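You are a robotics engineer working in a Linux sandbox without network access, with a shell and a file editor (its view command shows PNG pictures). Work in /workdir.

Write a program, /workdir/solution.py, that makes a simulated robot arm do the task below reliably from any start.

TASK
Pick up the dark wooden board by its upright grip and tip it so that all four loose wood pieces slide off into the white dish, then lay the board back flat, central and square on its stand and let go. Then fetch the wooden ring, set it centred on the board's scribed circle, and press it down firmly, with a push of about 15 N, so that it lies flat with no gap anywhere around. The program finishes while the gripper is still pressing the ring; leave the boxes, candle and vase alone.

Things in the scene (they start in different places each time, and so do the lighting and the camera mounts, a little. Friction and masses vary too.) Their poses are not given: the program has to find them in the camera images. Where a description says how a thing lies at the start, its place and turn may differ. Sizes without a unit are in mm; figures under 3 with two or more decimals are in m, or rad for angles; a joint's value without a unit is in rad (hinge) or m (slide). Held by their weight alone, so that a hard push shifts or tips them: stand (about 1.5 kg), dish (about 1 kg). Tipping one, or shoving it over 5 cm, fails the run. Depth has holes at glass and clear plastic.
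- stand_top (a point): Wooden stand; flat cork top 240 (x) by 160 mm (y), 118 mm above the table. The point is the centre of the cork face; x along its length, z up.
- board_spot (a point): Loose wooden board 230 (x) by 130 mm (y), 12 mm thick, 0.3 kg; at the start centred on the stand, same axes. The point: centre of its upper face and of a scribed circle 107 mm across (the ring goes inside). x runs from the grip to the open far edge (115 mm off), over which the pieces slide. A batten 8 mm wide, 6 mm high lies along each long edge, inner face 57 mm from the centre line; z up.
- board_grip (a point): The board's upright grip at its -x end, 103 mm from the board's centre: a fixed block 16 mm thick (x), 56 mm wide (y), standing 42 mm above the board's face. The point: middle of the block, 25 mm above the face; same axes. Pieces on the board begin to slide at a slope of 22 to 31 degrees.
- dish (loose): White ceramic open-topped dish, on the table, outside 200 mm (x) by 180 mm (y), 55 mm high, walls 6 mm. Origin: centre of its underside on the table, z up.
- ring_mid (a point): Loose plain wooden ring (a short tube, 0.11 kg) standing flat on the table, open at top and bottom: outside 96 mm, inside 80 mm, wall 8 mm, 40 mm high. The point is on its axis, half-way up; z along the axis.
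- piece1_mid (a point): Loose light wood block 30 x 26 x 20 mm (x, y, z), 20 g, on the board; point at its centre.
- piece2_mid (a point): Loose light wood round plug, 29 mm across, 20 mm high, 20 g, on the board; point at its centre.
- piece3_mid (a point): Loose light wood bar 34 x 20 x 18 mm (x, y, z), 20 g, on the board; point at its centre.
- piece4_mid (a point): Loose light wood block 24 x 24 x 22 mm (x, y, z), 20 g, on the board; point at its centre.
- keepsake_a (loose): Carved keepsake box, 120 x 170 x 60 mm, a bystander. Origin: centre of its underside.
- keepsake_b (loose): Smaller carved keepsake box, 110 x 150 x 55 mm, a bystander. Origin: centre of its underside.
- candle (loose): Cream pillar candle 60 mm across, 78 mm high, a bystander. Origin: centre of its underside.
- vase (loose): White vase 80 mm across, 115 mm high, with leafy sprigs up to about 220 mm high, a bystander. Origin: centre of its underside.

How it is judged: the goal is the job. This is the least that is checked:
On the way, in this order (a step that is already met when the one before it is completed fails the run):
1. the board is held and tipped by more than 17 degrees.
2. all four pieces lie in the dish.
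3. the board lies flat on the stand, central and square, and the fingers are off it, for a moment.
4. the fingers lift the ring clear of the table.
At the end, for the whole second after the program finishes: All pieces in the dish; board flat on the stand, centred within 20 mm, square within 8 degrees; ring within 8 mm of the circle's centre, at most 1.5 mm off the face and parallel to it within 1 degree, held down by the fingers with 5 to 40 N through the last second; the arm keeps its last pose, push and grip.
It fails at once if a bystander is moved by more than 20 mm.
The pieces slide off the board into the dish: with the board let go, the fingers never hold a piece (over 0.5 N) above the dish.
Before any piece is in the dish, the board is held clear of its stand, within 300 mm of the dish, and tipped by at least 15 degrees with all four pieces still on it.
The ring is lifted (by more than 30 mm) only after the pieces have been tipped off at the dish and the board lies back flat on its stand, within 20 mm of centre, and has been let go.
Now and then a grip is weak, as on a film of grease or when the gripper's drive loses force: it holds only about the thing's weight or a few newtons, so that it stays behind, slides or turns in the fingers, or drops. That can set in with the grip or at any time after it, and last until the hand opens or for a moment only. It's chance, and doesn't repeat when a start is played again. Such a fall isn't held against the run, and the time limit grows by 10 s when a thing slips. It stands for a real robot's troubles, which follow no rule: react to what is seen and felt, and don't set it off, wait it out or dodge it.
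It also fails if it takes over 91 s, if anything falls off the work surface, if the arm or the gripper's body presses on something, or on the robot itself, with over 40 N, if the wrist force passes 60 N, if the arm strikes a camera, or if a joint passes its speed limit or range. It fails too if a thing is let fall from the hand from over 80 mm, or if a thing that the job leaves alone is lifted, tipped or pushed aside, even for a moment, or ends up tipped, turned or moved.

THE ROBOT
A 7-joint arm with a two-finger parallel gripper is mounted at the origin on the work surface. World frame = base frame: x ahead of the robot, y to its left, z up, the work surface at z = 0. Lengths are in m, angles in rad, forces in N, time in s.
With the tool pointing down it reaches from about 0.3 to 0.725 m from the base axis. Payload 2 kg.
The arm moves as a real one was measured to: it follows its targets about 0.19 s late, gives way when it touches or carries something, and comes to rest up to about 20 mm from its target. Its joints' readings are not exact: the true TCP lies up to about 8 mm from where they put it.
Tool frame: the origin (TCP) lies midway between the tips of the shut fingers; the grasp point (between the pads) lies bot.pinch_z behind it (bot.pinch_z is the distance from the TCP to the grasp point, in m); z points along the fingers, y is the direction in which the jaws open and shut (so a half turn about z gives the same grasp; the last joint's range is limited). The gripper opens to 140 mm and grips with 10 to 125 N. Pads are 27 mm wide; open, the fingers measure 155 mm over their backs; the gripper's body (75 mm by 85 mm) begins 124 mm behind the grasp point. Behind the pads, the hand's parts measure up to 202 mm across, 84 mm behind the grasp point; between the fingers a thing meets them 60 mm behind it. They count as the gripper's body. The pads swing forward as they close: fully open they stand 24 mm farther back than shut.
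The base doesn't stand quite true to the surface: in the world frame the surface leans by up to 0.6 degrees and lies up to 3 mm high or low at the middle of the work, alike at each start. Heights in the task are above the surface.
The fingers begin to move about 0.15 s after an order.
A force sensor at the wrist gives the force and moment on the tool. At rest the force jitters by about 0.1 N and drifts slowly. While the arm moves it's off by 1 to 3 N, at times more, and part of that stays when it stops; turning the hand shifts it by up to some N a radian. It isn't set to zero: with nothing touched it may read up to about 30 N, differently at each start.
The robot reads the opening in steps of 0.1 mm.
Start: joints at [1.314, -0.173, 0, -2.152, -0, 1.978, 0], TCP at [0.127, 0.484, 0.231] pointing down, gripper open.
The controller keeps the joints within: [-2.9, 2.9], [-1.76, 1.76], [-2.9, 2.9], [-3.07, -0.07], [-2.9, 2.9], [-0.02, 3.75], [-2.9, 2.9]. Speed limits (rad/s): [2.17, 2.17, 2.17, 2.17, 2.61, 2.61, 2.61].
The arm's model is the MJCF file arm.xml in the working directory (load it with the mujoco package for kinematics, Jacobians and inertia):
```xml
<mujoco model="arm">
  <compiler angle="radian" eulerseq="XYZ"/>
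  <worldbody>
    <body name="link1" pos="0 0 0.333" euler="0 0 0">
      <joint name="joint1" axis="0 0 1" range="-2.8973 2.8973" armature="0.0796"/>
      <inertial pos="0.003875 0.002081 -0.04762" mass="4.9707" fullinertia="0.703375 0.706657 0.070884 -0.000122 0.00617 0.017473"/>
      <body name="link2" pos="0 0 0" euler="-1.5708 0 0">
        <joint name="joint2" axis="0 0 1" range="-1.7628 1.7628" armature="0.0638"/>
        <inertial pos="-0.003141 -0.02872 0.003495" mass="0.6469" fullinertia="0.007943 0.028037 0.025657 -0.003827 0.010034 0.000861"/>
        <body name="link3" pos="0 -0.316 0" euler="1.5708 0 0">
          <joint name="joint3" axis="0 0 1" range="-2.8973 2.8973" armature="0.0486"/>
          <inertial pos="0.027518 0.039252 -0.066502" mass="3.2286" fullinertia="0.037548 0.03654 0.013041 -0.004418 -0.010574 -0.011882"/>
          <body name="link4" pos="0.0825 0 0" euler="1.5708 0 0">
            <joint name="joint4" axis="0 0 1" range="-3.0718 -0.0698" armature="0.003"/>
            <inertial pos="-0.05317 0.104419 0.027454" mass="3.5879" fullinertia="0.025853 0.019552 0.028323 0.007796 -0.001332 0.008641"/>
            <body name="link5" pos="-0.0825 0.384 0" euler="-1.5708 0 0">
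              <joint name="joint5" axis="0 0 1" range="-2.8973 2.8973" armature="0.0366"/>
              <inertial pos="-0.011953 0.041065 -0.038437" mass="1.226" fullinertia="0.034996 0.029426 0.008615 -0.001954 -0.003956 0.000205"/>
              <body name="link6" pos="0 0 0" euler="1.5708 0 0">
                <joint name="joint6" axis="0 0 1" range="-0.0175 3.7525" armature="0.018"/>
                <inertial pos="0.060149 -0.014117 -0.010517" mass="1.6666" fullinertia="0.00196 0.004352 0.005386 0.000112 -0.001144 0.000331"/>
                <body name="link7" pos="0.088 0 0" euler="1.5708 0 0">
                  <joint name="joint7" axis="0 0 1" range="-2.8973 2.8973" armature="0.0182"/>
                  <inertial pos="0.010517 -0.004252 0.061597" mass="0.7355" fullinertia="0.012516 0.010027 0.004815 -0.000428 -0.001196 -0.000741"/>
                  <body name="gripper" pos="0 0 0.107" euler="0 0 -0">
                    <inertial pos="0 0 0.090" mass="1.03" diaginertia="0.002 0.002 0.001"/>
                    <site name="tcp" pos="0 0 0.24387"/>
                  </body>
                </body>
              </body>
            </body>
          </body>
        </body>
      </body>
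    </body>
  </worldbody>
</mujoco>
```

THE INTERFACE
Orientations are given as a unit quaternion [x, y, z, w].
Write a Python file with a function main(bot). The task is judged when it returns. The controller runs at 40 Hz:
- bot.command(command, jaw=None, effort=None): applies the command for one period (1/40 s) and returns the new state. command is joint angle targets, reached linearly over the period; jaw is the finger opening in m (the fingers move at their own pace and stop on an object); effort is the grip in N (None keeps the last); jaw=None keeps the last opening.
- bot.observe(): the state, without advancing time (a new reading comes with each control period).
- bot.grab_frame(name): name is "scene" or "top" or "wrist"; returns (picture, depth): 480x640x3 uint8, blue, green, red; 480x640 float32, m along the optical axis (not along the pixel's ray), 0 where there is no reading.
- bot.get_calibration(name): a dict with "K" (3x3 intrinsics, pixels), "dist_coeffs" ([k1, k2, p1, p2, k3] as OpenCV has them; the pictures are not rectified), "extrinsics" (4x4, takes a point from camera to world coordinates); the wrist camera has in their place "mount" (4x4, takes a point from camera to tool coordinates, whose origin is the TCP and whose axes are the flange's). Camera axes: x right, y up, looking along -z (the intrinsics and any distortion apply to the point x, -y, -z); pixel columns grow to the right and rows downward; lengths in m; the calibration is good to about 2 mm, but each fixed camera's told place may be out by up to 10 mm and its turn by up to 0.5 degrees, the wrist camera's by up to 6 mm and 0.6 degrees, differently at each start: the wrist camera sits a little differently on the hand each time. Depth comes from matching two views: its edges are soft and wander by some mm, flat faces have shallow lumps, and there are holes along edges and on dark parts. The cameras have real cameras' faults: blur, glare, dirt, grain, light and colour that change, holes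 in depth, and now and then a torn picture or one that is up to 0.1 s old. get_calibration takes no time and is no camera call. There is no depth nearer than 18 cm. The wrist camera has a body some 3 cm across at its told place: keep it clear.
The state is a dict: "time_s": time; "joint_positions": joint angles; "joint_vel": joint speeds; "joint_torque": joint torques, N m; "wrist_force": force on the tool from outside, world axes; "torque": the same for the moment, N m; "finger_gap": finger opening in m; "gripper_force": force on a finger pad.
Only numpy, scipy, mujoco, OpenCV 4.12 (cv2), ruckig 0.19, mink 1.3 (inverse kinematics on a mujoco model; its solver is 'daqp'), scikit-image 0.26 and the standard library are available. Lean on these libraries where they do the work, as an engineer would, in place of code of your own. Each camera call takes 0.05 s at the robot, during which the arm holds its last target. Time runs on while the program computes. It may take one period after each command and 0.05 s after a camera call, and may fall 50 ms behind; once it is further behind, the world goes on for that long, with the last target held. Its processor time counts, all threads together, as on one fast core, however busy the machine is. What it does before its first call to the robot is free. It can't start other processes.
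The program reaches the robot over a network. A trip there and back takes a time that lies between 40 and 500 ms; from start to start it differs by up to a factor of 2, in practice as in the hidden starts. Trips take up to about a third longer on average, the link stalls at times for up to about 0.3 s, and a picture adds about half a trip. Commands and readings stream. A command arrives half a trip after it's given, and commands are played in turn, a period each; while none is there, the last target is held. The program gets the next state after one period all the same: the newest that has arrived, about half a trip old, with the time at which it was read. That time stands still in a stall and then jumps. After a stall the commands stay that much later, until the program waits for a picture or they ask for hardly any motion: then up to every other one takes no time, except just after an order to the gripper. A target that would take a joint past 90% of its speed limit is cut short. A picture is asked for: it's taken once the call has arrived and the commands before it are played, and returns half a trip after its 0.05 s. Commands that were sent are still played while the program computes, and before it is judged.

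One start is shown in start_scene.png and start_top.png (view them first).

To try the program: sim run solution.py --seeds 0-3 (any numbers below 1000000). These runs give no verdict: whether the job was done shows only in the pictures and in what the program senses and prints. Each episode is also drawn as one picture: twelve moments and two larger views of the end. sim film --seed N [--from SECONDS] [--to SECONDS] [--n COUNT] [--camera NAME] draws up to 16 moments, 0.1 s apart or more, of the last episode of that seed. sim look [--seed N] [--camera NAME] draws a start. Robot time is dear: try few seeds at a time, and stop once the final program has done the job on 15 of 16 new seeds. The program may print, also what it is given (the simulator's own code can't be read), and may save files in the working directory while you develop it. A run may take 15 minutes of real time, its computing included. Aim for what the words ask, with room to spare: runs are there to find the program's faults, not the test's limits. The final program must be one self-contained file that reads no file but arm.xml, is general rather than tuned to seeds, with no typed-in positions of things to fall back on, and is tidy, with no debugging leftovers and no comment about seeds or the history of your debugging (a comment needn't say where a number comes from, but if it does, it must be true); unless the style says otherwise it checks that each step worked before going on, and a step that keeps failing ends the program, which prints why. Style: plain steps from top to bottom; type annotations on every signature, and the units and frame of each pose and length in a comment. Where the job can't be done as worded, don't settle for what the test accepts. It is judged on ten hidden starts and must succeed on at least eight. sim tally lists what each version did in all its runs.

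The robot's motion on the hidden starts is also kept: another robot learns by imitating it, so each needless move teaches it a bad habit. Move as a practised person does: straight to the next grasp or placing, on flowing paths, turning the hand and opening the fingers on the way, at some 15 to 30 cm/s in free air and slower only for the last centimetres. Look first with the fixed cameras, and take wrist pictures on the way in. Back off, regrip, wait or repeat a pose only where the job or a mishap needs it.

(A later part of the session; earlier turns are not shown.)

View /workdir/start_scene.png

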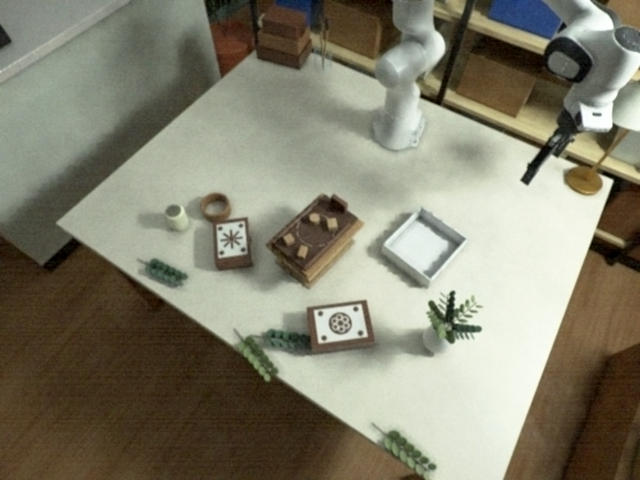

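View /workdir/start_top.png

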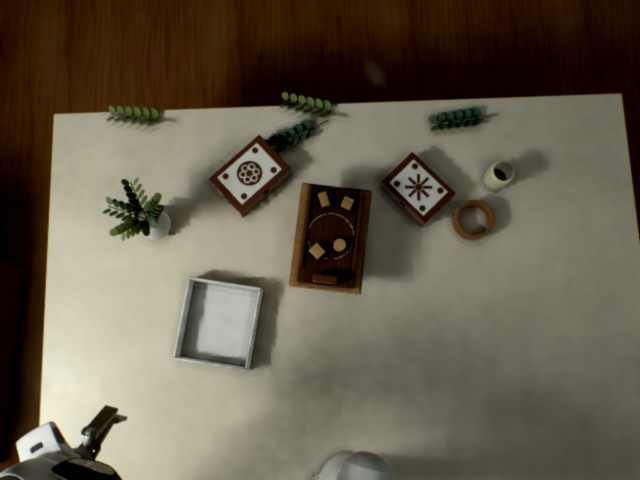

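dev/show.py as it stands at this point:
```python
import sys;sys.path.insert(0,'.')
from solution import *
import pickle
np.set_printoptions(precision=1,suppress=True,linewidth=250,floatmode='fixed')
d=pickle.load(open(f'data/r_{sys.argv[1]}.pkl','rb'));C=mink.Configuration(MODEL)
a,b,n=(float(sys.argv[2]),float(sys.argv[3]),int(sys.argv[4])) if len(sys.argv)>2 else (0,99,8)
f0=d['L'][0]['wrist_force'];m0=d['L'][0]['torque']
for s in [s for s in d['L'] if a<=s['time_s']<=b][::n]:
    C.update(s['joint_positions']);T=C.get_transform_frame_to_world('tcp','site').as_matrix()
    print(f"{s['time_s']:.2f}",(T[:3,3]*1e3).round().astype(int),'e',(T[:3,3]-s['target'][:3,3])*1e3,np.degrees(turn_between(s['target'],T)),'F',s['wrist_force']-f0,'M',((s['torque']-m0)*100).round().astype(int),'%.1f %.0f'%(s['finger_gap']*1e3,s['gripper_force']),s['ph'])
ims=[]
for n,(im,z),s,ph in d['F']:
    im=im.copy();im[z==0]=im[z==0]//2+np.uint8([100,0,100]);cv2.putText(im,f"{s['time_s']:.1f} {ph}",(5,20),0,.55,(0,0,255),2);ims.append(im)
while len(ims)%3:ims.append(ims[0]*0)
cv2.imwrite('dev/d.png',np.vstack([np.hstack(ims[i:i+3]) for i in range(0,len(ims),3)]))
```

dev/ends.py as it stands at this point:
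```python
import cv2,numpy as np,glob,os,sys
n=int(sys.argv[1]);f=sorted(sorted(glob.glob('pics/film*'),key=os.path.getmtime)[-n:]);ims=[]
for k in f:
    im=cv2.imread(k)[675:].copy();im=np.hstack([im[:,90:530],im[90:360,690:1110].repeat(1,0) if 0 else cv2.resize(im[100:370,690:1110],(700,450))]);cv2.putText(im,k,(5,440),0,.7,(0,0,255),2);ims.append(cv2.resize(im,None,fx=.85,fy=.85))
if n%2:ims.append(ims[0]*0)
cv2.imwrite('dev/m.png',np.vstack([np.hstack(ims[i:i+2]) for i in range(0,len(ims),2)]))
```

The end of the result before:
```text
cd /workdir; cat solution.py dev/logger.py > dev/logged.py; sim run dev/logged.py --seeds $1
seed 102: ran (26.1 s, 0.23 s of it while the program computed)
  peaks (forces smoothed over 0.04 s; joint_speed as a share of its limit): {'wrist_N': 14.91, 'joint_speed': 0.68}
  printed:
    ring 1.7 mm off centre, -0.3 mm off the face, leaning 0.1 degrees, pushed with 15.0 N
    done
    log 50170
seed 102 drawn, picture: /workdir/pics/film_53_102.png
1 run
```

```bash
cd /workdir && python dev/show.py 50170 18 26.1 8
```

```text
18.03 [387 230  62] e [ 3.0 -3.2 30.0] [-0.1 -0.0  0.1] F [ 0.5 -0.0  1.6] M [ 7 10  2] 124.0 0 take_ring/move
18.23 [385 232  40] e [ 1.5 -2.2 26.1] [ 0.0 -0.2 -0.0] F [-0.2  0.9  0.3] M [ 9 15  2] 124.0 0 take_ring/move
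18.43 [384 233  17] e [ 0.3 -1.9 12.1] [-0.0 -0.1  0.0] F [ 0.7  0.4 -0.8] M [ 8 15  2] 124.0 0 take_ring/move
18.62 [385 233   8] e [ 1.1 -1.2  3.4] [-0.0 -0.1  0.0] F [ 0.3 -0.1  0.0] M [10 13  2] 124.0 0 take_ring/grip
18.82 [385 233   5] e [ 0.9 -1.1  0.6] [-0.0 -0.1  0.0] F [0.6 0.3 0.1] M [10 12  2] 124.0 0 take_ring/grip/hold
19.03 [384 234   5] e [ 0.7 -0.9  0.5] [-0.0 -0.1  0.0] F [ 0.4  0.3 -0.0] M [10 11  3] 102.5 0 take_ring/grip/hold
19.23 [386 235   6] e [2.2 0.2 1.8] [ 0.1 -0.3  0.0] F [0.4 0.0 3.7] M [-11  32   2] 92.5 91 bring_ring/move
19.43 [386 235   6] e [ 2.6 -0.4 -8.2] [ 0.1 -0.3  0.0] F [ 0.4 -0.1  3.8] M [-10  30   3] 92.5 91 bring_ring/move
19.62 [385 234   7] e [  1.9  -1.7 -43.9] [ 0.0 -0.2  0.0] F [ 1.0  0.4 -1.9] M [ 7 11  2] 92.5 91 bring_ring/move
19.82 [383 235  29] e [  0.3  -1.1 -79.7] [-0.3  0.3  0.0] F [ 1.3 -0.3 -2.6] M [ 9 13  1] 92.5 91 bring_ring/move
20.02 [386 237  80] e [  2.9   1.3 -85.9] [-0.3  0.4  0.0] F [ 0.5 -0.3 -1.7] M [11  7  2] 92.5 91 bring_ring/move
20.23 [385 237 142] e [ -3.6   7.9 -52.1] [-0.1  0.2  0.0] F [ 1.4  0.0 -0.6] M [11 11  0] 92.5 91 bring_ring/move
20.43 [384 236 185] e [-34.0  38.3 -21.5] [ 0.1 -0.1  0.0] F [-1.1  1.2  0.6] M [28 30  1] 92.5 91 bring_ring/move
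20.62 [394 223 199] e [-64.7  69.0 -10.3] [ 0.3 -0.3 -0.1] F [-0.2  0.8 -0.6] M [17 16  3] 92.5 91 bring_ring/move
20.83 [424 188 207] e [-74.8  77.4   5.0] [ 0.5 -0.4 -0.1] F [-1.1  0.4 -0.9] M [13 17  3] 92.5 91 bring_ring/move
21.02 [462 146 209] e [-59.8  60.3  28.4] [ 0.3 -0.7 -0.0] F [ 0.5 -0.6 -1.1] M [ 5 11  1] 92.5 91 bring_ring/move
21.23 [503 101 200] e [-23.2  19.8  37.6] [ 0.1 -0.7 -0.0] F [ 0.9 -2.2  0.0] M [-8 -3  1] 92.5 91 bring_ring/move
21.42 [522  83 179] e [-4.2  1.5 19.8] [ 0.0 -0.4 -0.0] F [ 0.3 -0.6 -1.6] M [-3 -1  0] 92.5 91 bring_ring/move
21.63 [527  81 159] e [0.4 0.1 0.4] [-0.1 -0.1  0.0] F [ 1.0  0.2 -1.5] M [11  9  2] 92.5 91 bring_ring/view_ring_and_board/look/hold
22.18 [527  81 158] e [0.7 0.8 0.2] [-0.1  0.0  0.0] F [ 0.4  0.3 -1.0] M [ 8 11  2] 92.5 91 press_ring/move
22.38 [527  81 157] e [-0.6  3.9 11.8] [-0.2  0.4  0.0] F [ 0.4  0.4 -0.8] M [12 13  1] 92.5 91 press_ring/move
22.55 [528  79 153] e [ 0.4  2.8 16.1] [-0.1  0.3  0.0] F [ 0.5  0.2 -0.3] M [11 12  1] 92.5 91 press_ring/move
22.78 [529  76 139] e [ 1.3 -0.3  2.8] [-0.1  0.1  0.0] F [ 0.8 -0.3 -1.3] M [ 7 13  1] 92.5 91 press_ring/move
22.96 [530  76 136] e [ 1.5 -0.3 -0.2] [-0.1  0.0  0.0] F [ 0.3  0.0 -0.1] M [ 8 22  4] 92.5 91 press_ring
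23.17 [530  76 136] e [ 1.4 -0.4 -0.3] [-0.1  0.0  0.0] F [0.8 0.1 2.2] M [13  4  0] 92.5 91 press_ring
23.38 [529  76 135] e [ 1.3 -0.4 -0.5] [-0.1  0.0  0.0] F [0.9 0.4 7.5] M [16 10  1] 92.5 91 press_ring
23.60 [529  76 135] e [ 1.2 -0.4 -0.7] [-0.1  0.0  0.0] F [ 0.9  0.3 13.1] M [13 14  3] 92.5 92 press_ring
23.75 [529  76 135] e [ 1.1 -0.4 -0.8] [-0.1  0.0  0.0] F [ 0.9  0.3 15.0] M [13 15  2] 92.5 92 press_ring
23.98 [529  76 135] e [ 1.1 -0.4 -0.8] [-0.1  0.0  0.0] F [ 1.0  0.3 15.0] M [13 14  3] 92.5 92 press_ring
24.18 [529  76 135] e [ 1.1 -0.4 -0.8] [-0.1  0.0  0.0] F [ 1.0  0.3 14.9] M [13 15  2] 92.5 92 press_ring
```

```bash
cd /workdir && sim run solution.py --seeds 200-207 && python dev/ends.py 8
```

```text
seed 200: ran (26.59 s, 0.23 s of it while the program computed)
  peaks (forces smoothed over 0.04 s; joint_speed as a share of its limit): {'wrist_N': 14.85, 'joint_speed': 0.61}
  printed:
    ring 0.5 mm off centre, -0.4 mm off the face, leaning 0.2 degrees, pushed with 14.9 N
    done
seed 201: ran (26.46 s, 0.23 s of it while the program computed)
  peaks (forces smoothed over 0.04 s; joint_speed as a share of its limit): {'wrist_N': 14.93, 'joint_speed': 0.43}
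  printed:
    ring 1.4 mm off centre, -0.4 mm off the face, leaning 0.3 degrees, pushed with 15.0 N
    done
seed 202: ran (25.68 s, 0.23 s of it while the program computed)
  peaks (forces smoothed over 0.04 s; joint_speed as a share of its limit): {'wrist_N': 14.74, 'joint_speed': 0.49}
  printed:
    ring 1.3 mm off centre, -0.4 mm off the face, leaning 0.2 degrees, pushed with 14.8 N
    done
seed 203: ran (32.32 s, 0.23 s of it while the program computed)
  peaks (forces smoothed over 0.04 s; joint_speed as a share of its limit): {'wrist_N': 24.95, 'joint_speed': 0.63}
  printed:
    the grip on the ring is weak or lost
    ring 2.0 mm off centre, -0.4 mm off the face, leaning 0.3 degrees, pushed with 14.7 N
    done
seed 204: ran (24.87 s, 0.21 s of it while the program computed)
  peaks (forces smoothed over 0.04 s; joint_speed as a share of its limit): {'wrist_N': 15.85, 'joint_speed': 0.66}
  printed:
    ring 0.5 mm off centre, -0.3 mm off the face, leaning 0.3 degrees, pushed with 15.7 N
    done
seed 205: ran (24.82 s, 0.21 s of it while the program computed)
  peaks (forces smoothed over 0.04 s; joint_speed as a share of its limit): {'wrist_N': 15.11, 'joint_speed': 0.55}
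  printed:
    ring 0.8 mm off centre, -0.4 mm off the face, leaning 0.4 degrees, pushed with 15.0 N
    done
seed 206: ran (26.71 s, 0.23 s of it while the program computed)
  peaks (forces smoothed over 0.04 s; joint_speed as a share of its limit): {'wrist_N': 14.84, 'joint_speed': 0.62}
  printed:
    ring 1.0 mm off centre, -0.3 mm off the face, leaning 0.2 degrees, pushed with 15.0 N
    done
seed 207: ran (26.67 s, 0.22 s of it while the program computed)
  peaks (forces smoothed over 0.04 s; joint_speed as a share of its limit): {'wrist_N': 15.07, 'joint_speed': 0.64}
  printed:
    ring 1.4 mm off centre, -0.4 mm off the face, leaning 0.3 degrees, pushed with 15.0 N
    done
seed 200 drawn, picture: /workdir/pics/film_61_200.png
seed 201 drawn, picture: /workdir/pics/film_61_201.png
seed 202 drawn, picture: /workdir/pics/film_61_202.png
seed 203 drawn, picture: /workdir/pics/film_61_203.png
seed 204 drawn, picture: /workdir/pics/film_61_204.png
seed 205 drawn, picture: /workdir/pics/film_61_205.png
seed 206 drawn, picture: /workdir/pics/film_61_206.png
seed 207 drawn, picture: /workdir/pics/film_61_207.png
8 run
```

View /workdir/dev/m.png

View /workdir/pics/film_61_203.png

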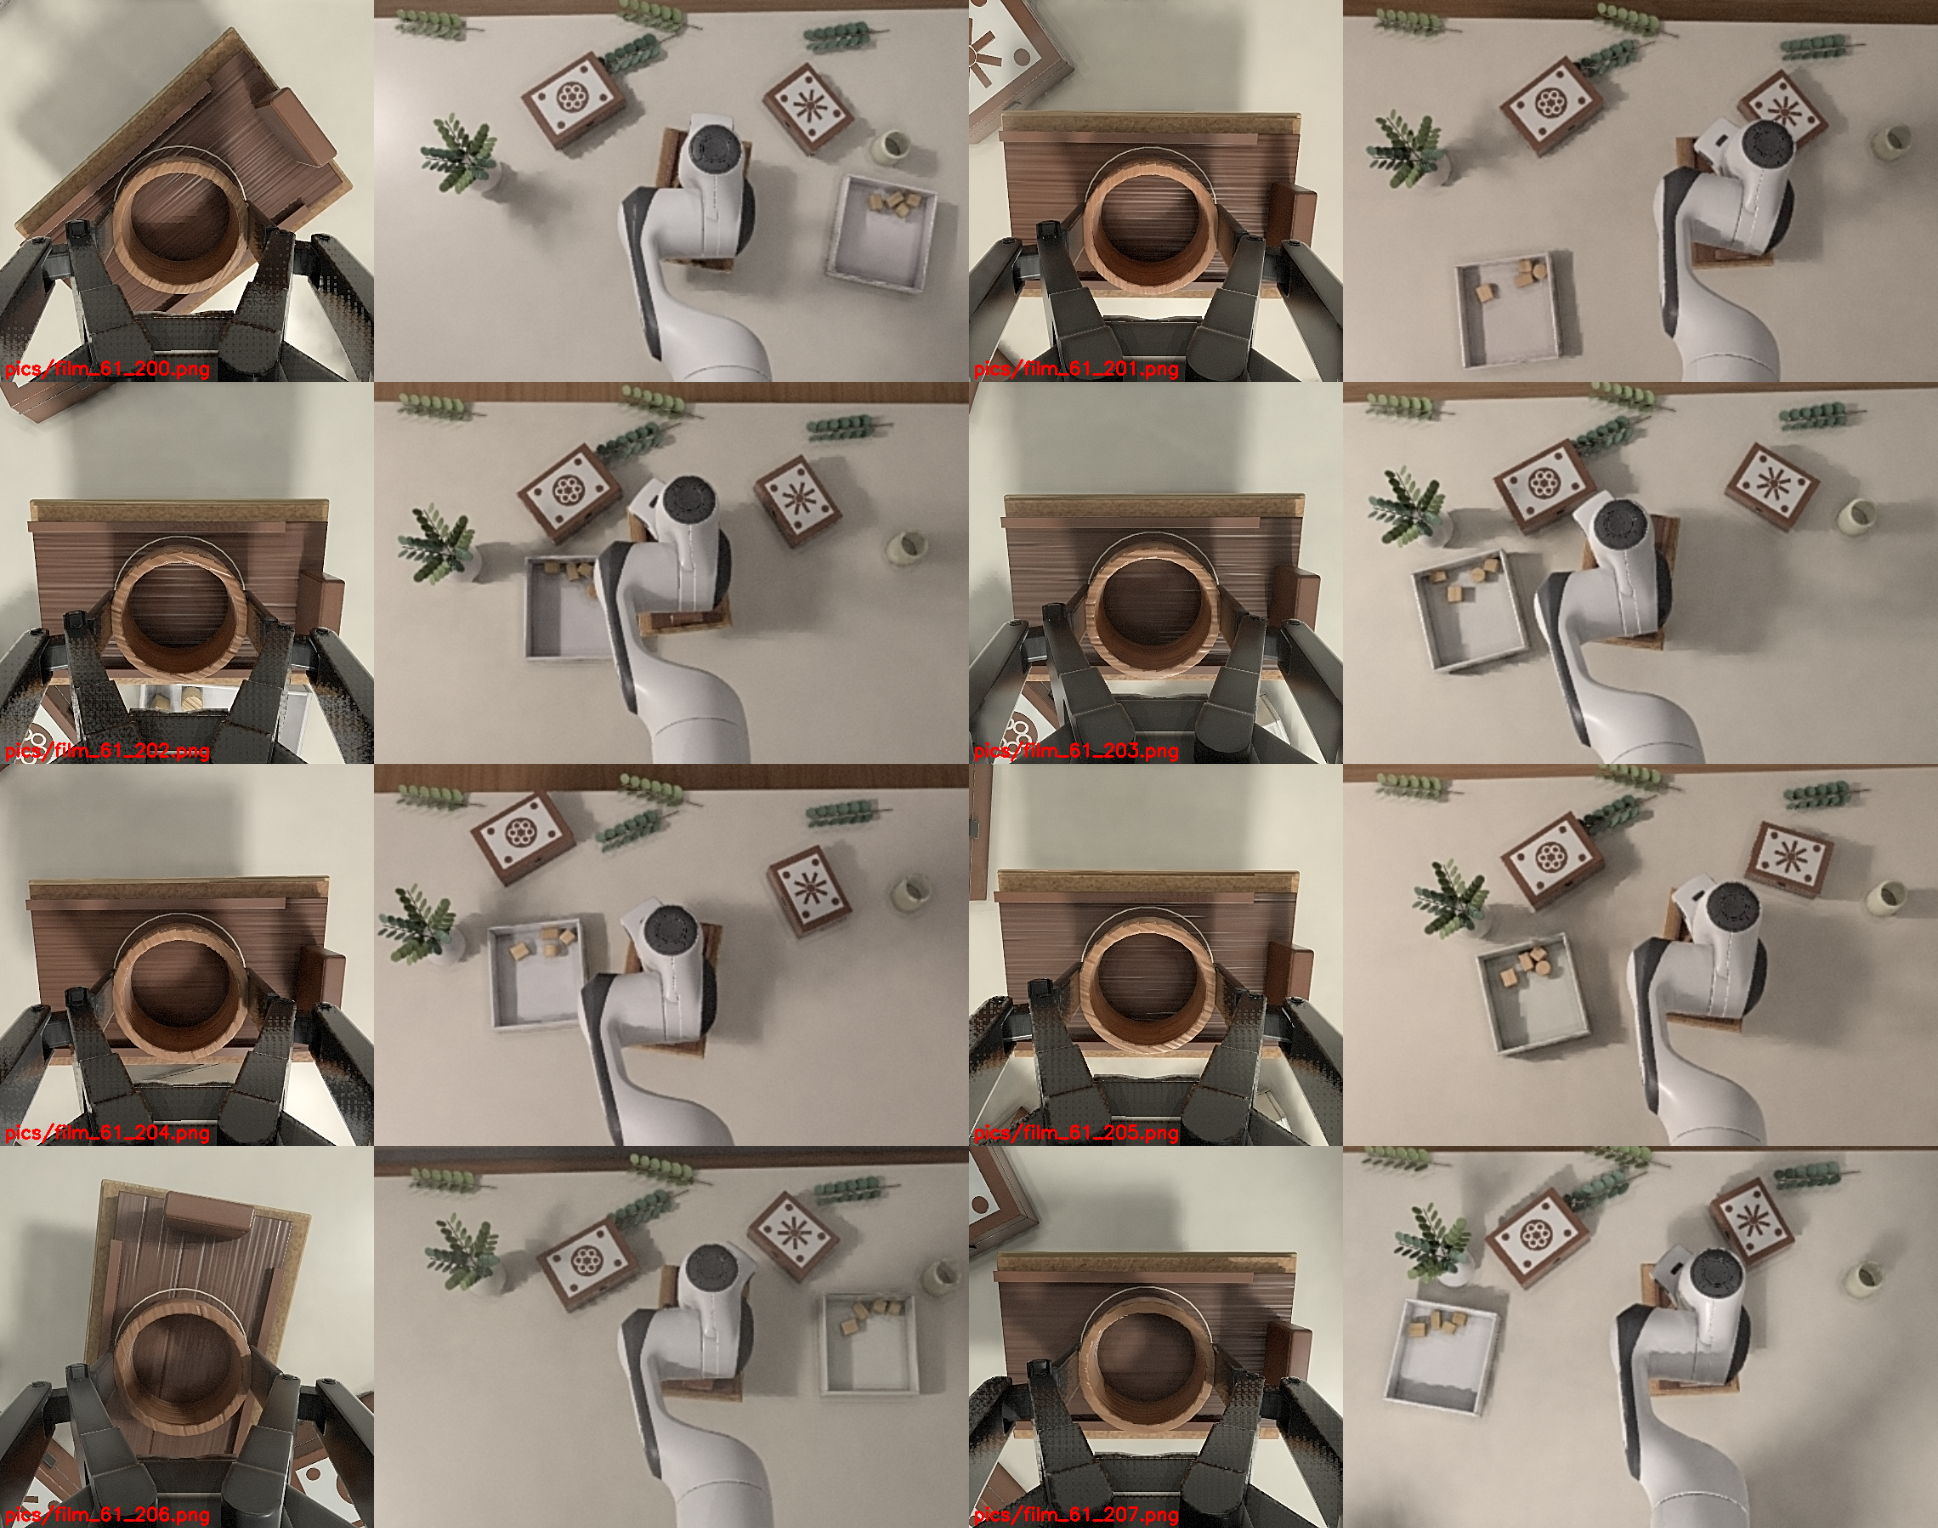

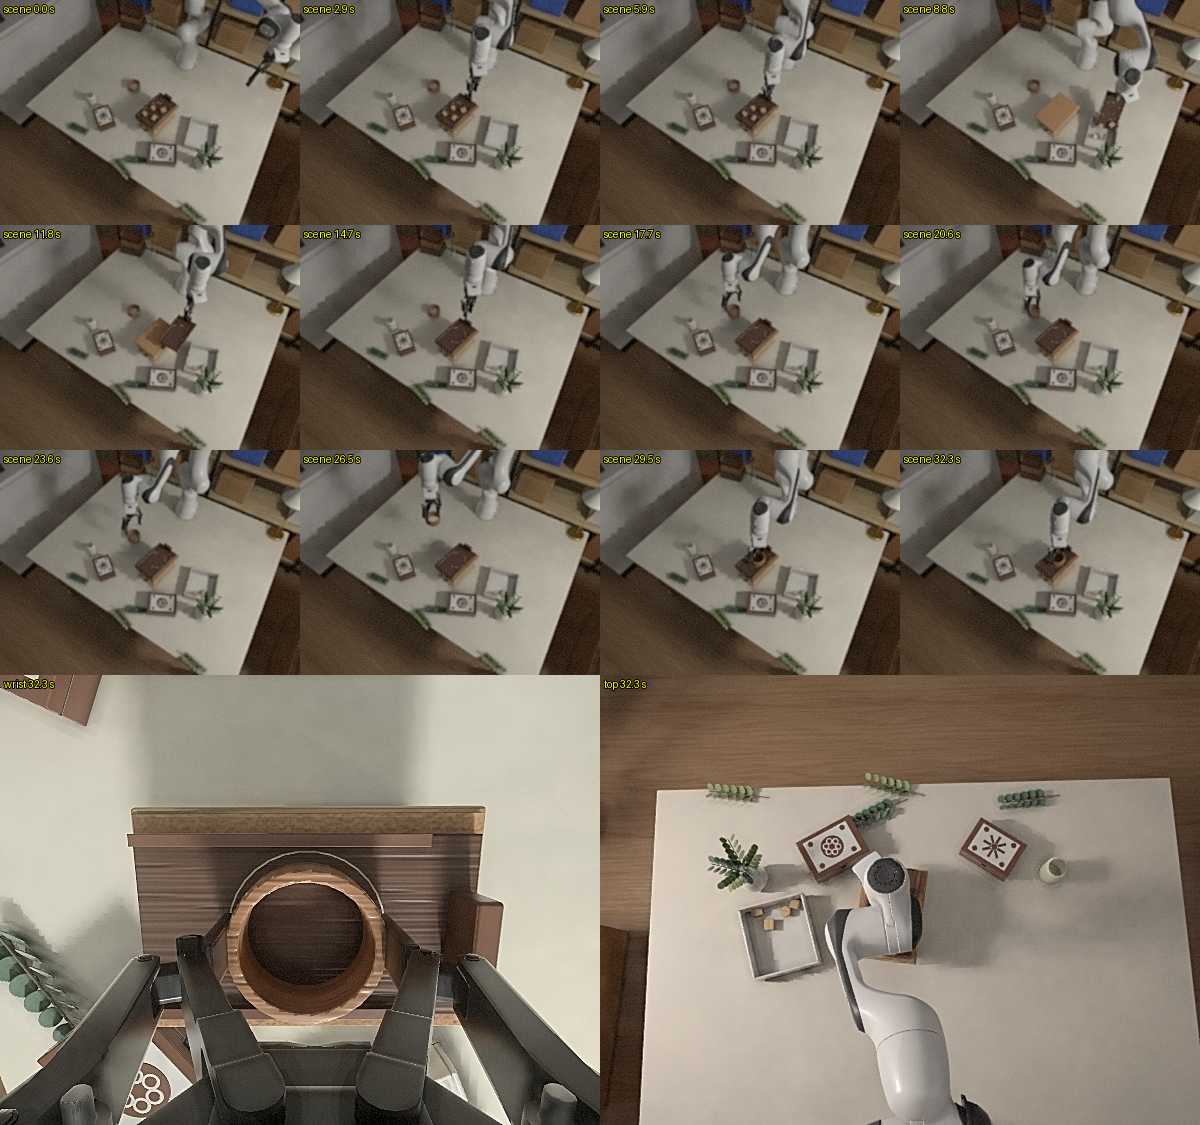

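```bash
cd /workdir && sim film --seed 202 --from 17 --to 18 --n 2 --camera top; sim run solution.py --seeds 208-215 && python dev/ends.py 8
```

```text
picture: /workdir/pics/part_6_202.png
seed 208: ran (27.84 s, 0.22 s of it while the program computed)
  peaks (forces smoothed over 0.04 s; joint_speed as a share of its limit): {'wrist_N': 15.4, 'joint_speed': 0.47}
  printed:
    ring 2.1 mm off centre, -0.3 mm off the face, leaning 0.1 degrees, pushed with 15.4 N
    done
seed 209: ran (24.54 s, 0.23 s of it while the program computed)
  peaks (forces smoothed over 0.04 s; joint_speed as a share of its limit): {'wrist_N': 15.11, 'joint_speed': 0.67}
  printed:
    ring 1.1 mm off centre, -0.3 mm off the face, leaning 0.2 degrees, pushed with 14.7 N
    done
seed 210: ran (26.82 s, 0.22 s of it while the program computed)
  peaks (forces smoothed over 0.04 s; joint_speed as a share of its limit): {'wrist_N': 14.89, 'joint_speed': 0.54}
  printed:
    ring 0.4 mm off centre, -0.3 mm off the face, leaning 0.1 degrees, pushed with 14.7 N
    done
seed 211: ran (26.64 s, 0.23 s of it while the program computed)
  peaks (forces smoothed over 0.04 s; joint_speed as a share of its limit): {'wrist_N': 15.18, 'joint_speed': 0.42}
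  printed:
    ring 2.2 mm off centre, -0.4 mm off the face, leaning 0.2 degrees, pushed with 14.6 N
    done
seed 212: ran (25.74 s, 0.21 s of it while the program computed)
  peaks (forces smoothed over 0.04 s; joint_speed as a share of its limit): {'wrist_N': 15.14, 'joint_speed': 0.46}
  printed:
    ring 1.1 mm off centre, -0.3 mm off the face, leaning 0.2 degrees, pushed with 15.2 N
    done
seed 213: ran (24.7 s, 0.21 s of it while the program computed)
  peaks (forces smoothed over 0.04 s; joint_speed as a share of its limit): {'wrist_N': 14.68, 'joint_speed': 0.55}
  printed:
    ring 0.7 mm off centre, -0.3 mm off the face, leaning 0.4 degrees, pushed with 14.7 N
    done
seed 214: ran (31.47 s, 0.28 s of it while the program computed)
  peaks (forces smoothed over 0.04 s; joint_speed as a share of its limit): {'wrist_N': 14.82, 'joint_speed': 0.74}
  printed:
    the grip on the ring is weak or lost
    ring 0.6 mm off centre, -0.4 mm off the face, leaning 0.3 degrees, pushed with 14.9 N
    done
seed 215: ran (31.42 s, 0.21 s of it while the program computed)
  peaks (forces smoothed over 0.04 s; joint_speed as a share of its limit): {'wrist_N': 17.39, 'joint_speed': 0.49}
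  printed:
    the grip on the ring is weak or lost
    ring 0.3 mm off centre, -0.4 mm off the face, leaning 0.3 degrees, pushed with 14.5 N
    done
seed 208 drawn, picture: /workdir/pics/film_69_208.png
seed 209 drawn, picture: /workdir/pics/film_69_209.png
seed 210 drawn, picture: /workdir/pics/film_69_210.png
seed 211 drawn, picture: /workdir/pics/film_69_211.png
seed 212 drawn, picture: /workdir/pics/film_69_212.png
seed 213 drawn, picture: /workdir/pics/film_69_213.png
seed 214 drawn, picture: /workdir/pics/film_69_214.png
seed 215 drawn, picture: /workdir/pics/film_69_215.png
8 run
```

View /workdir/dev/m.png

View /workdir/pics/part_6_202.png

```bash
cd /workdir && sim tally | tail -40; grep -n -i -E "seed|debug|DEV|open\(" solution.py
```

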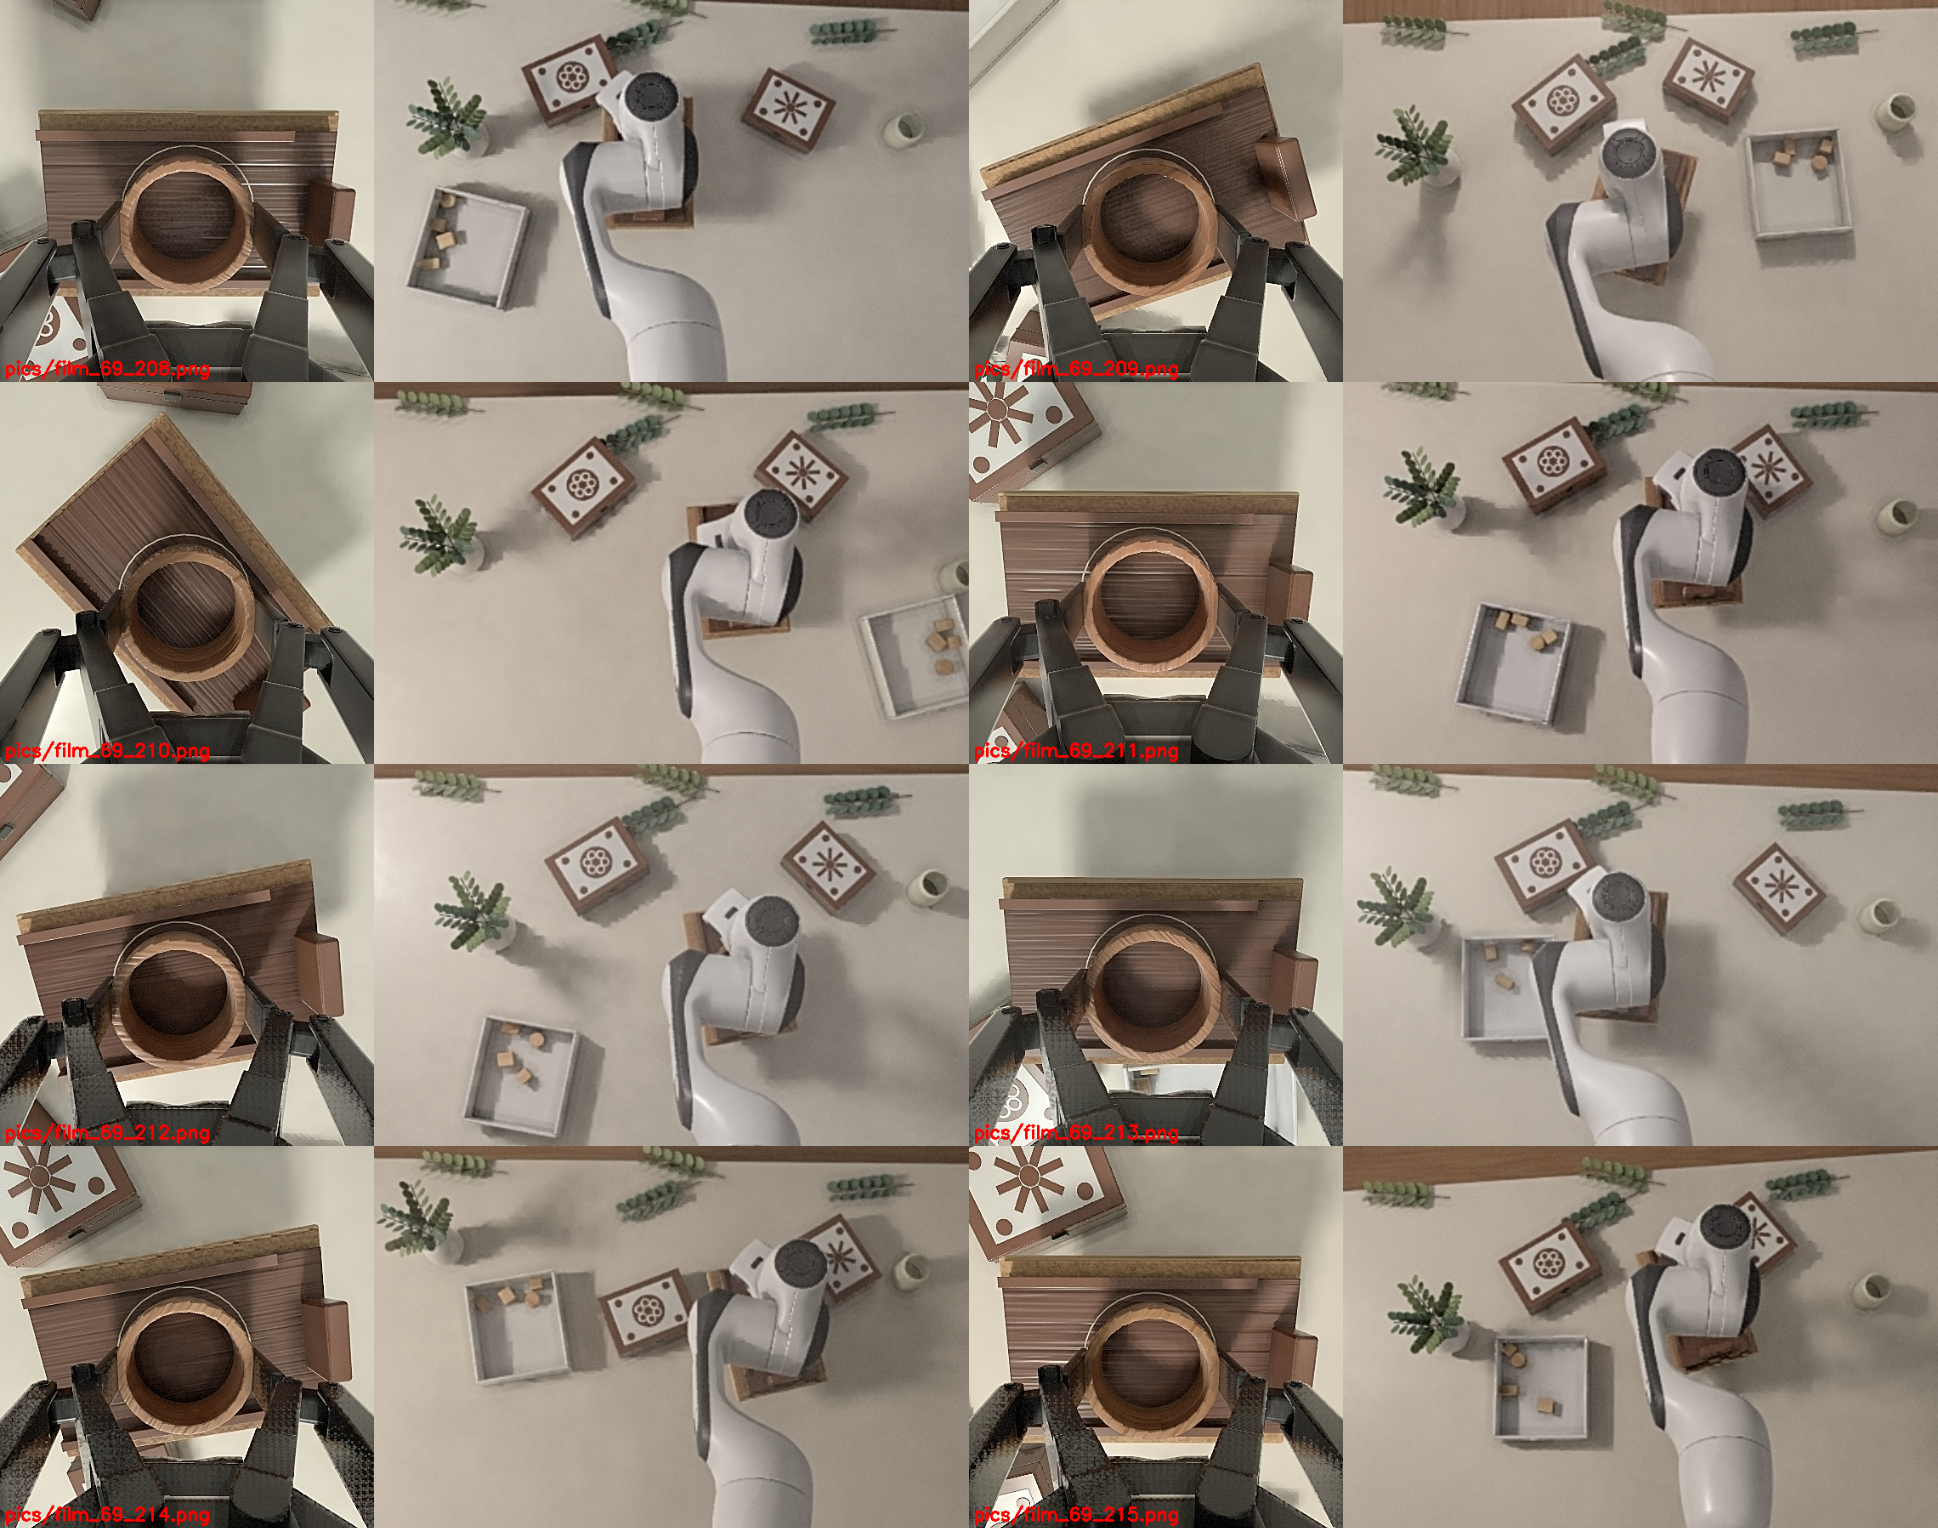

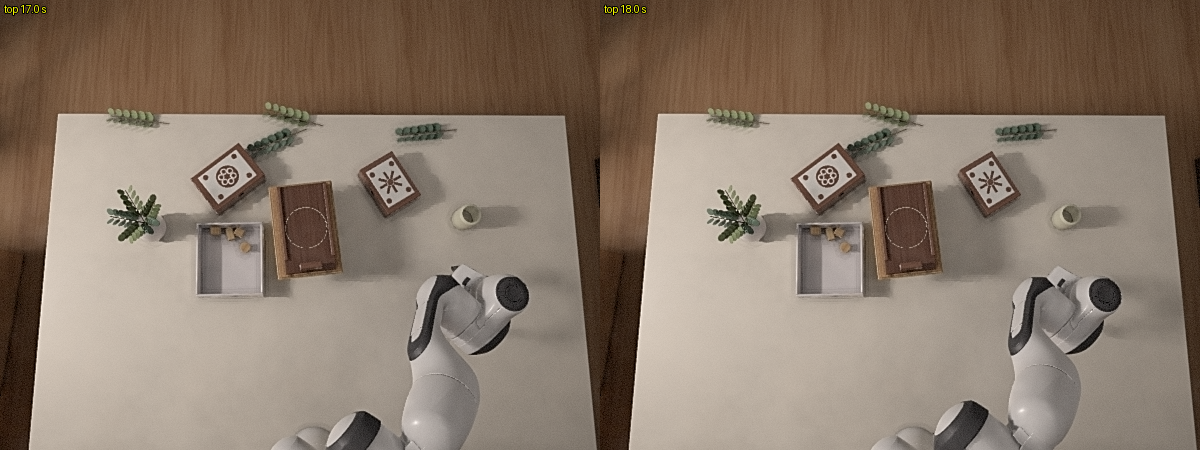

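```text
versions 1-2: 14 runs
version 3, dev/exp1.py: 1 runs, on seeds 0; peak wrist force 1 N, highest fall 0 mm, largest shift of a thing to be left alone 0 mm
version 4, dev/logged.py: 1 runs, on seeds 0; peak wrist force 20 N, highest fall 50 mm, largest shift of a thing to be left alone 0 mm
version 5, dev/logged.py: 4 runs, on seeds 1-4; peak wrist force 15 N, highest fall 45 mm, largest shift of a thing to be left alone 0 mm
version 6, dev/logged.py: 8 runs, on seeds 5-12; peak wrist force 19 N, highest fall 44 mm, largest shift of a thing to be left alone 0 mm
version 7, dev/injected.py: 4 runs, on seeds 5-8; peak wrist force 15 N, highest fall 150 mm, largest shift of a thing to be left alone 0 mm
version 8, dev/injected.py: 4 runs, on seeds 5-8; peak wrist force 26 N, highest fall 156 mm, largest shift of a thing to be left alone 0 mm
version 9, dev/injected.py: 3 runs, on seeds 9-11; peak wrist force 15 N, highest fall 46 mm, largest shift of a thing to be left alone 0 mm
version 10, dev/injected.py: 2 runs, on seeds 9-10; peak wrist force 16 N, highest fall 50 mm, largest shift of a thing to be left alone 0 mm
version 11, solution.py: 8 runs, on seeds 100-107; peak wrist force 23 N, highest fall 46 mm, largest shift of a thing to be left alone 0 mm
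version 12, dev/logged.py: 3 runs, on seeds 100,102-103; peak wrist force 20 N, highest fall 44 mm, largest shift of a thing to be left alone 0 mm
version 13, dev/logged.py: 1 runs, on seeds 102; peak wrist force 15 N, highest fall 35 mm, largest shift of a thing to be left alone 0 mm
version 14, solution.py as it stands: 16 runs, on seeds 200-215; peak wrist force 25 N, highest fall 45 mm, largest shift of a thing to be left alone 0 mm
```

```bash
cd /workdir && sim film --seed 213 --from 17 --to 17.5 --n 2 --camera top
```

```text
picture: /workdir/pics/part_7_213.png
```

View /workdir/pics/part_7_213.png

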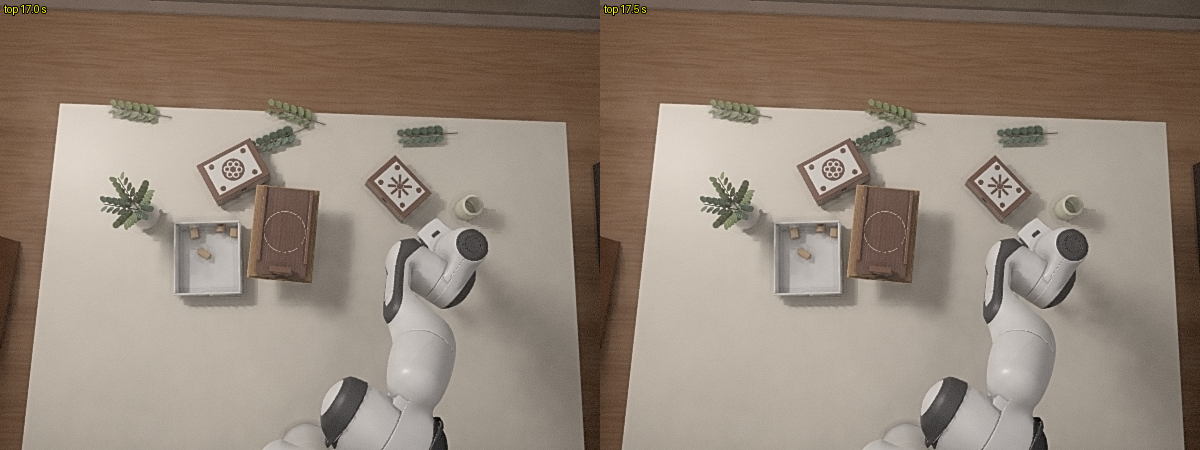

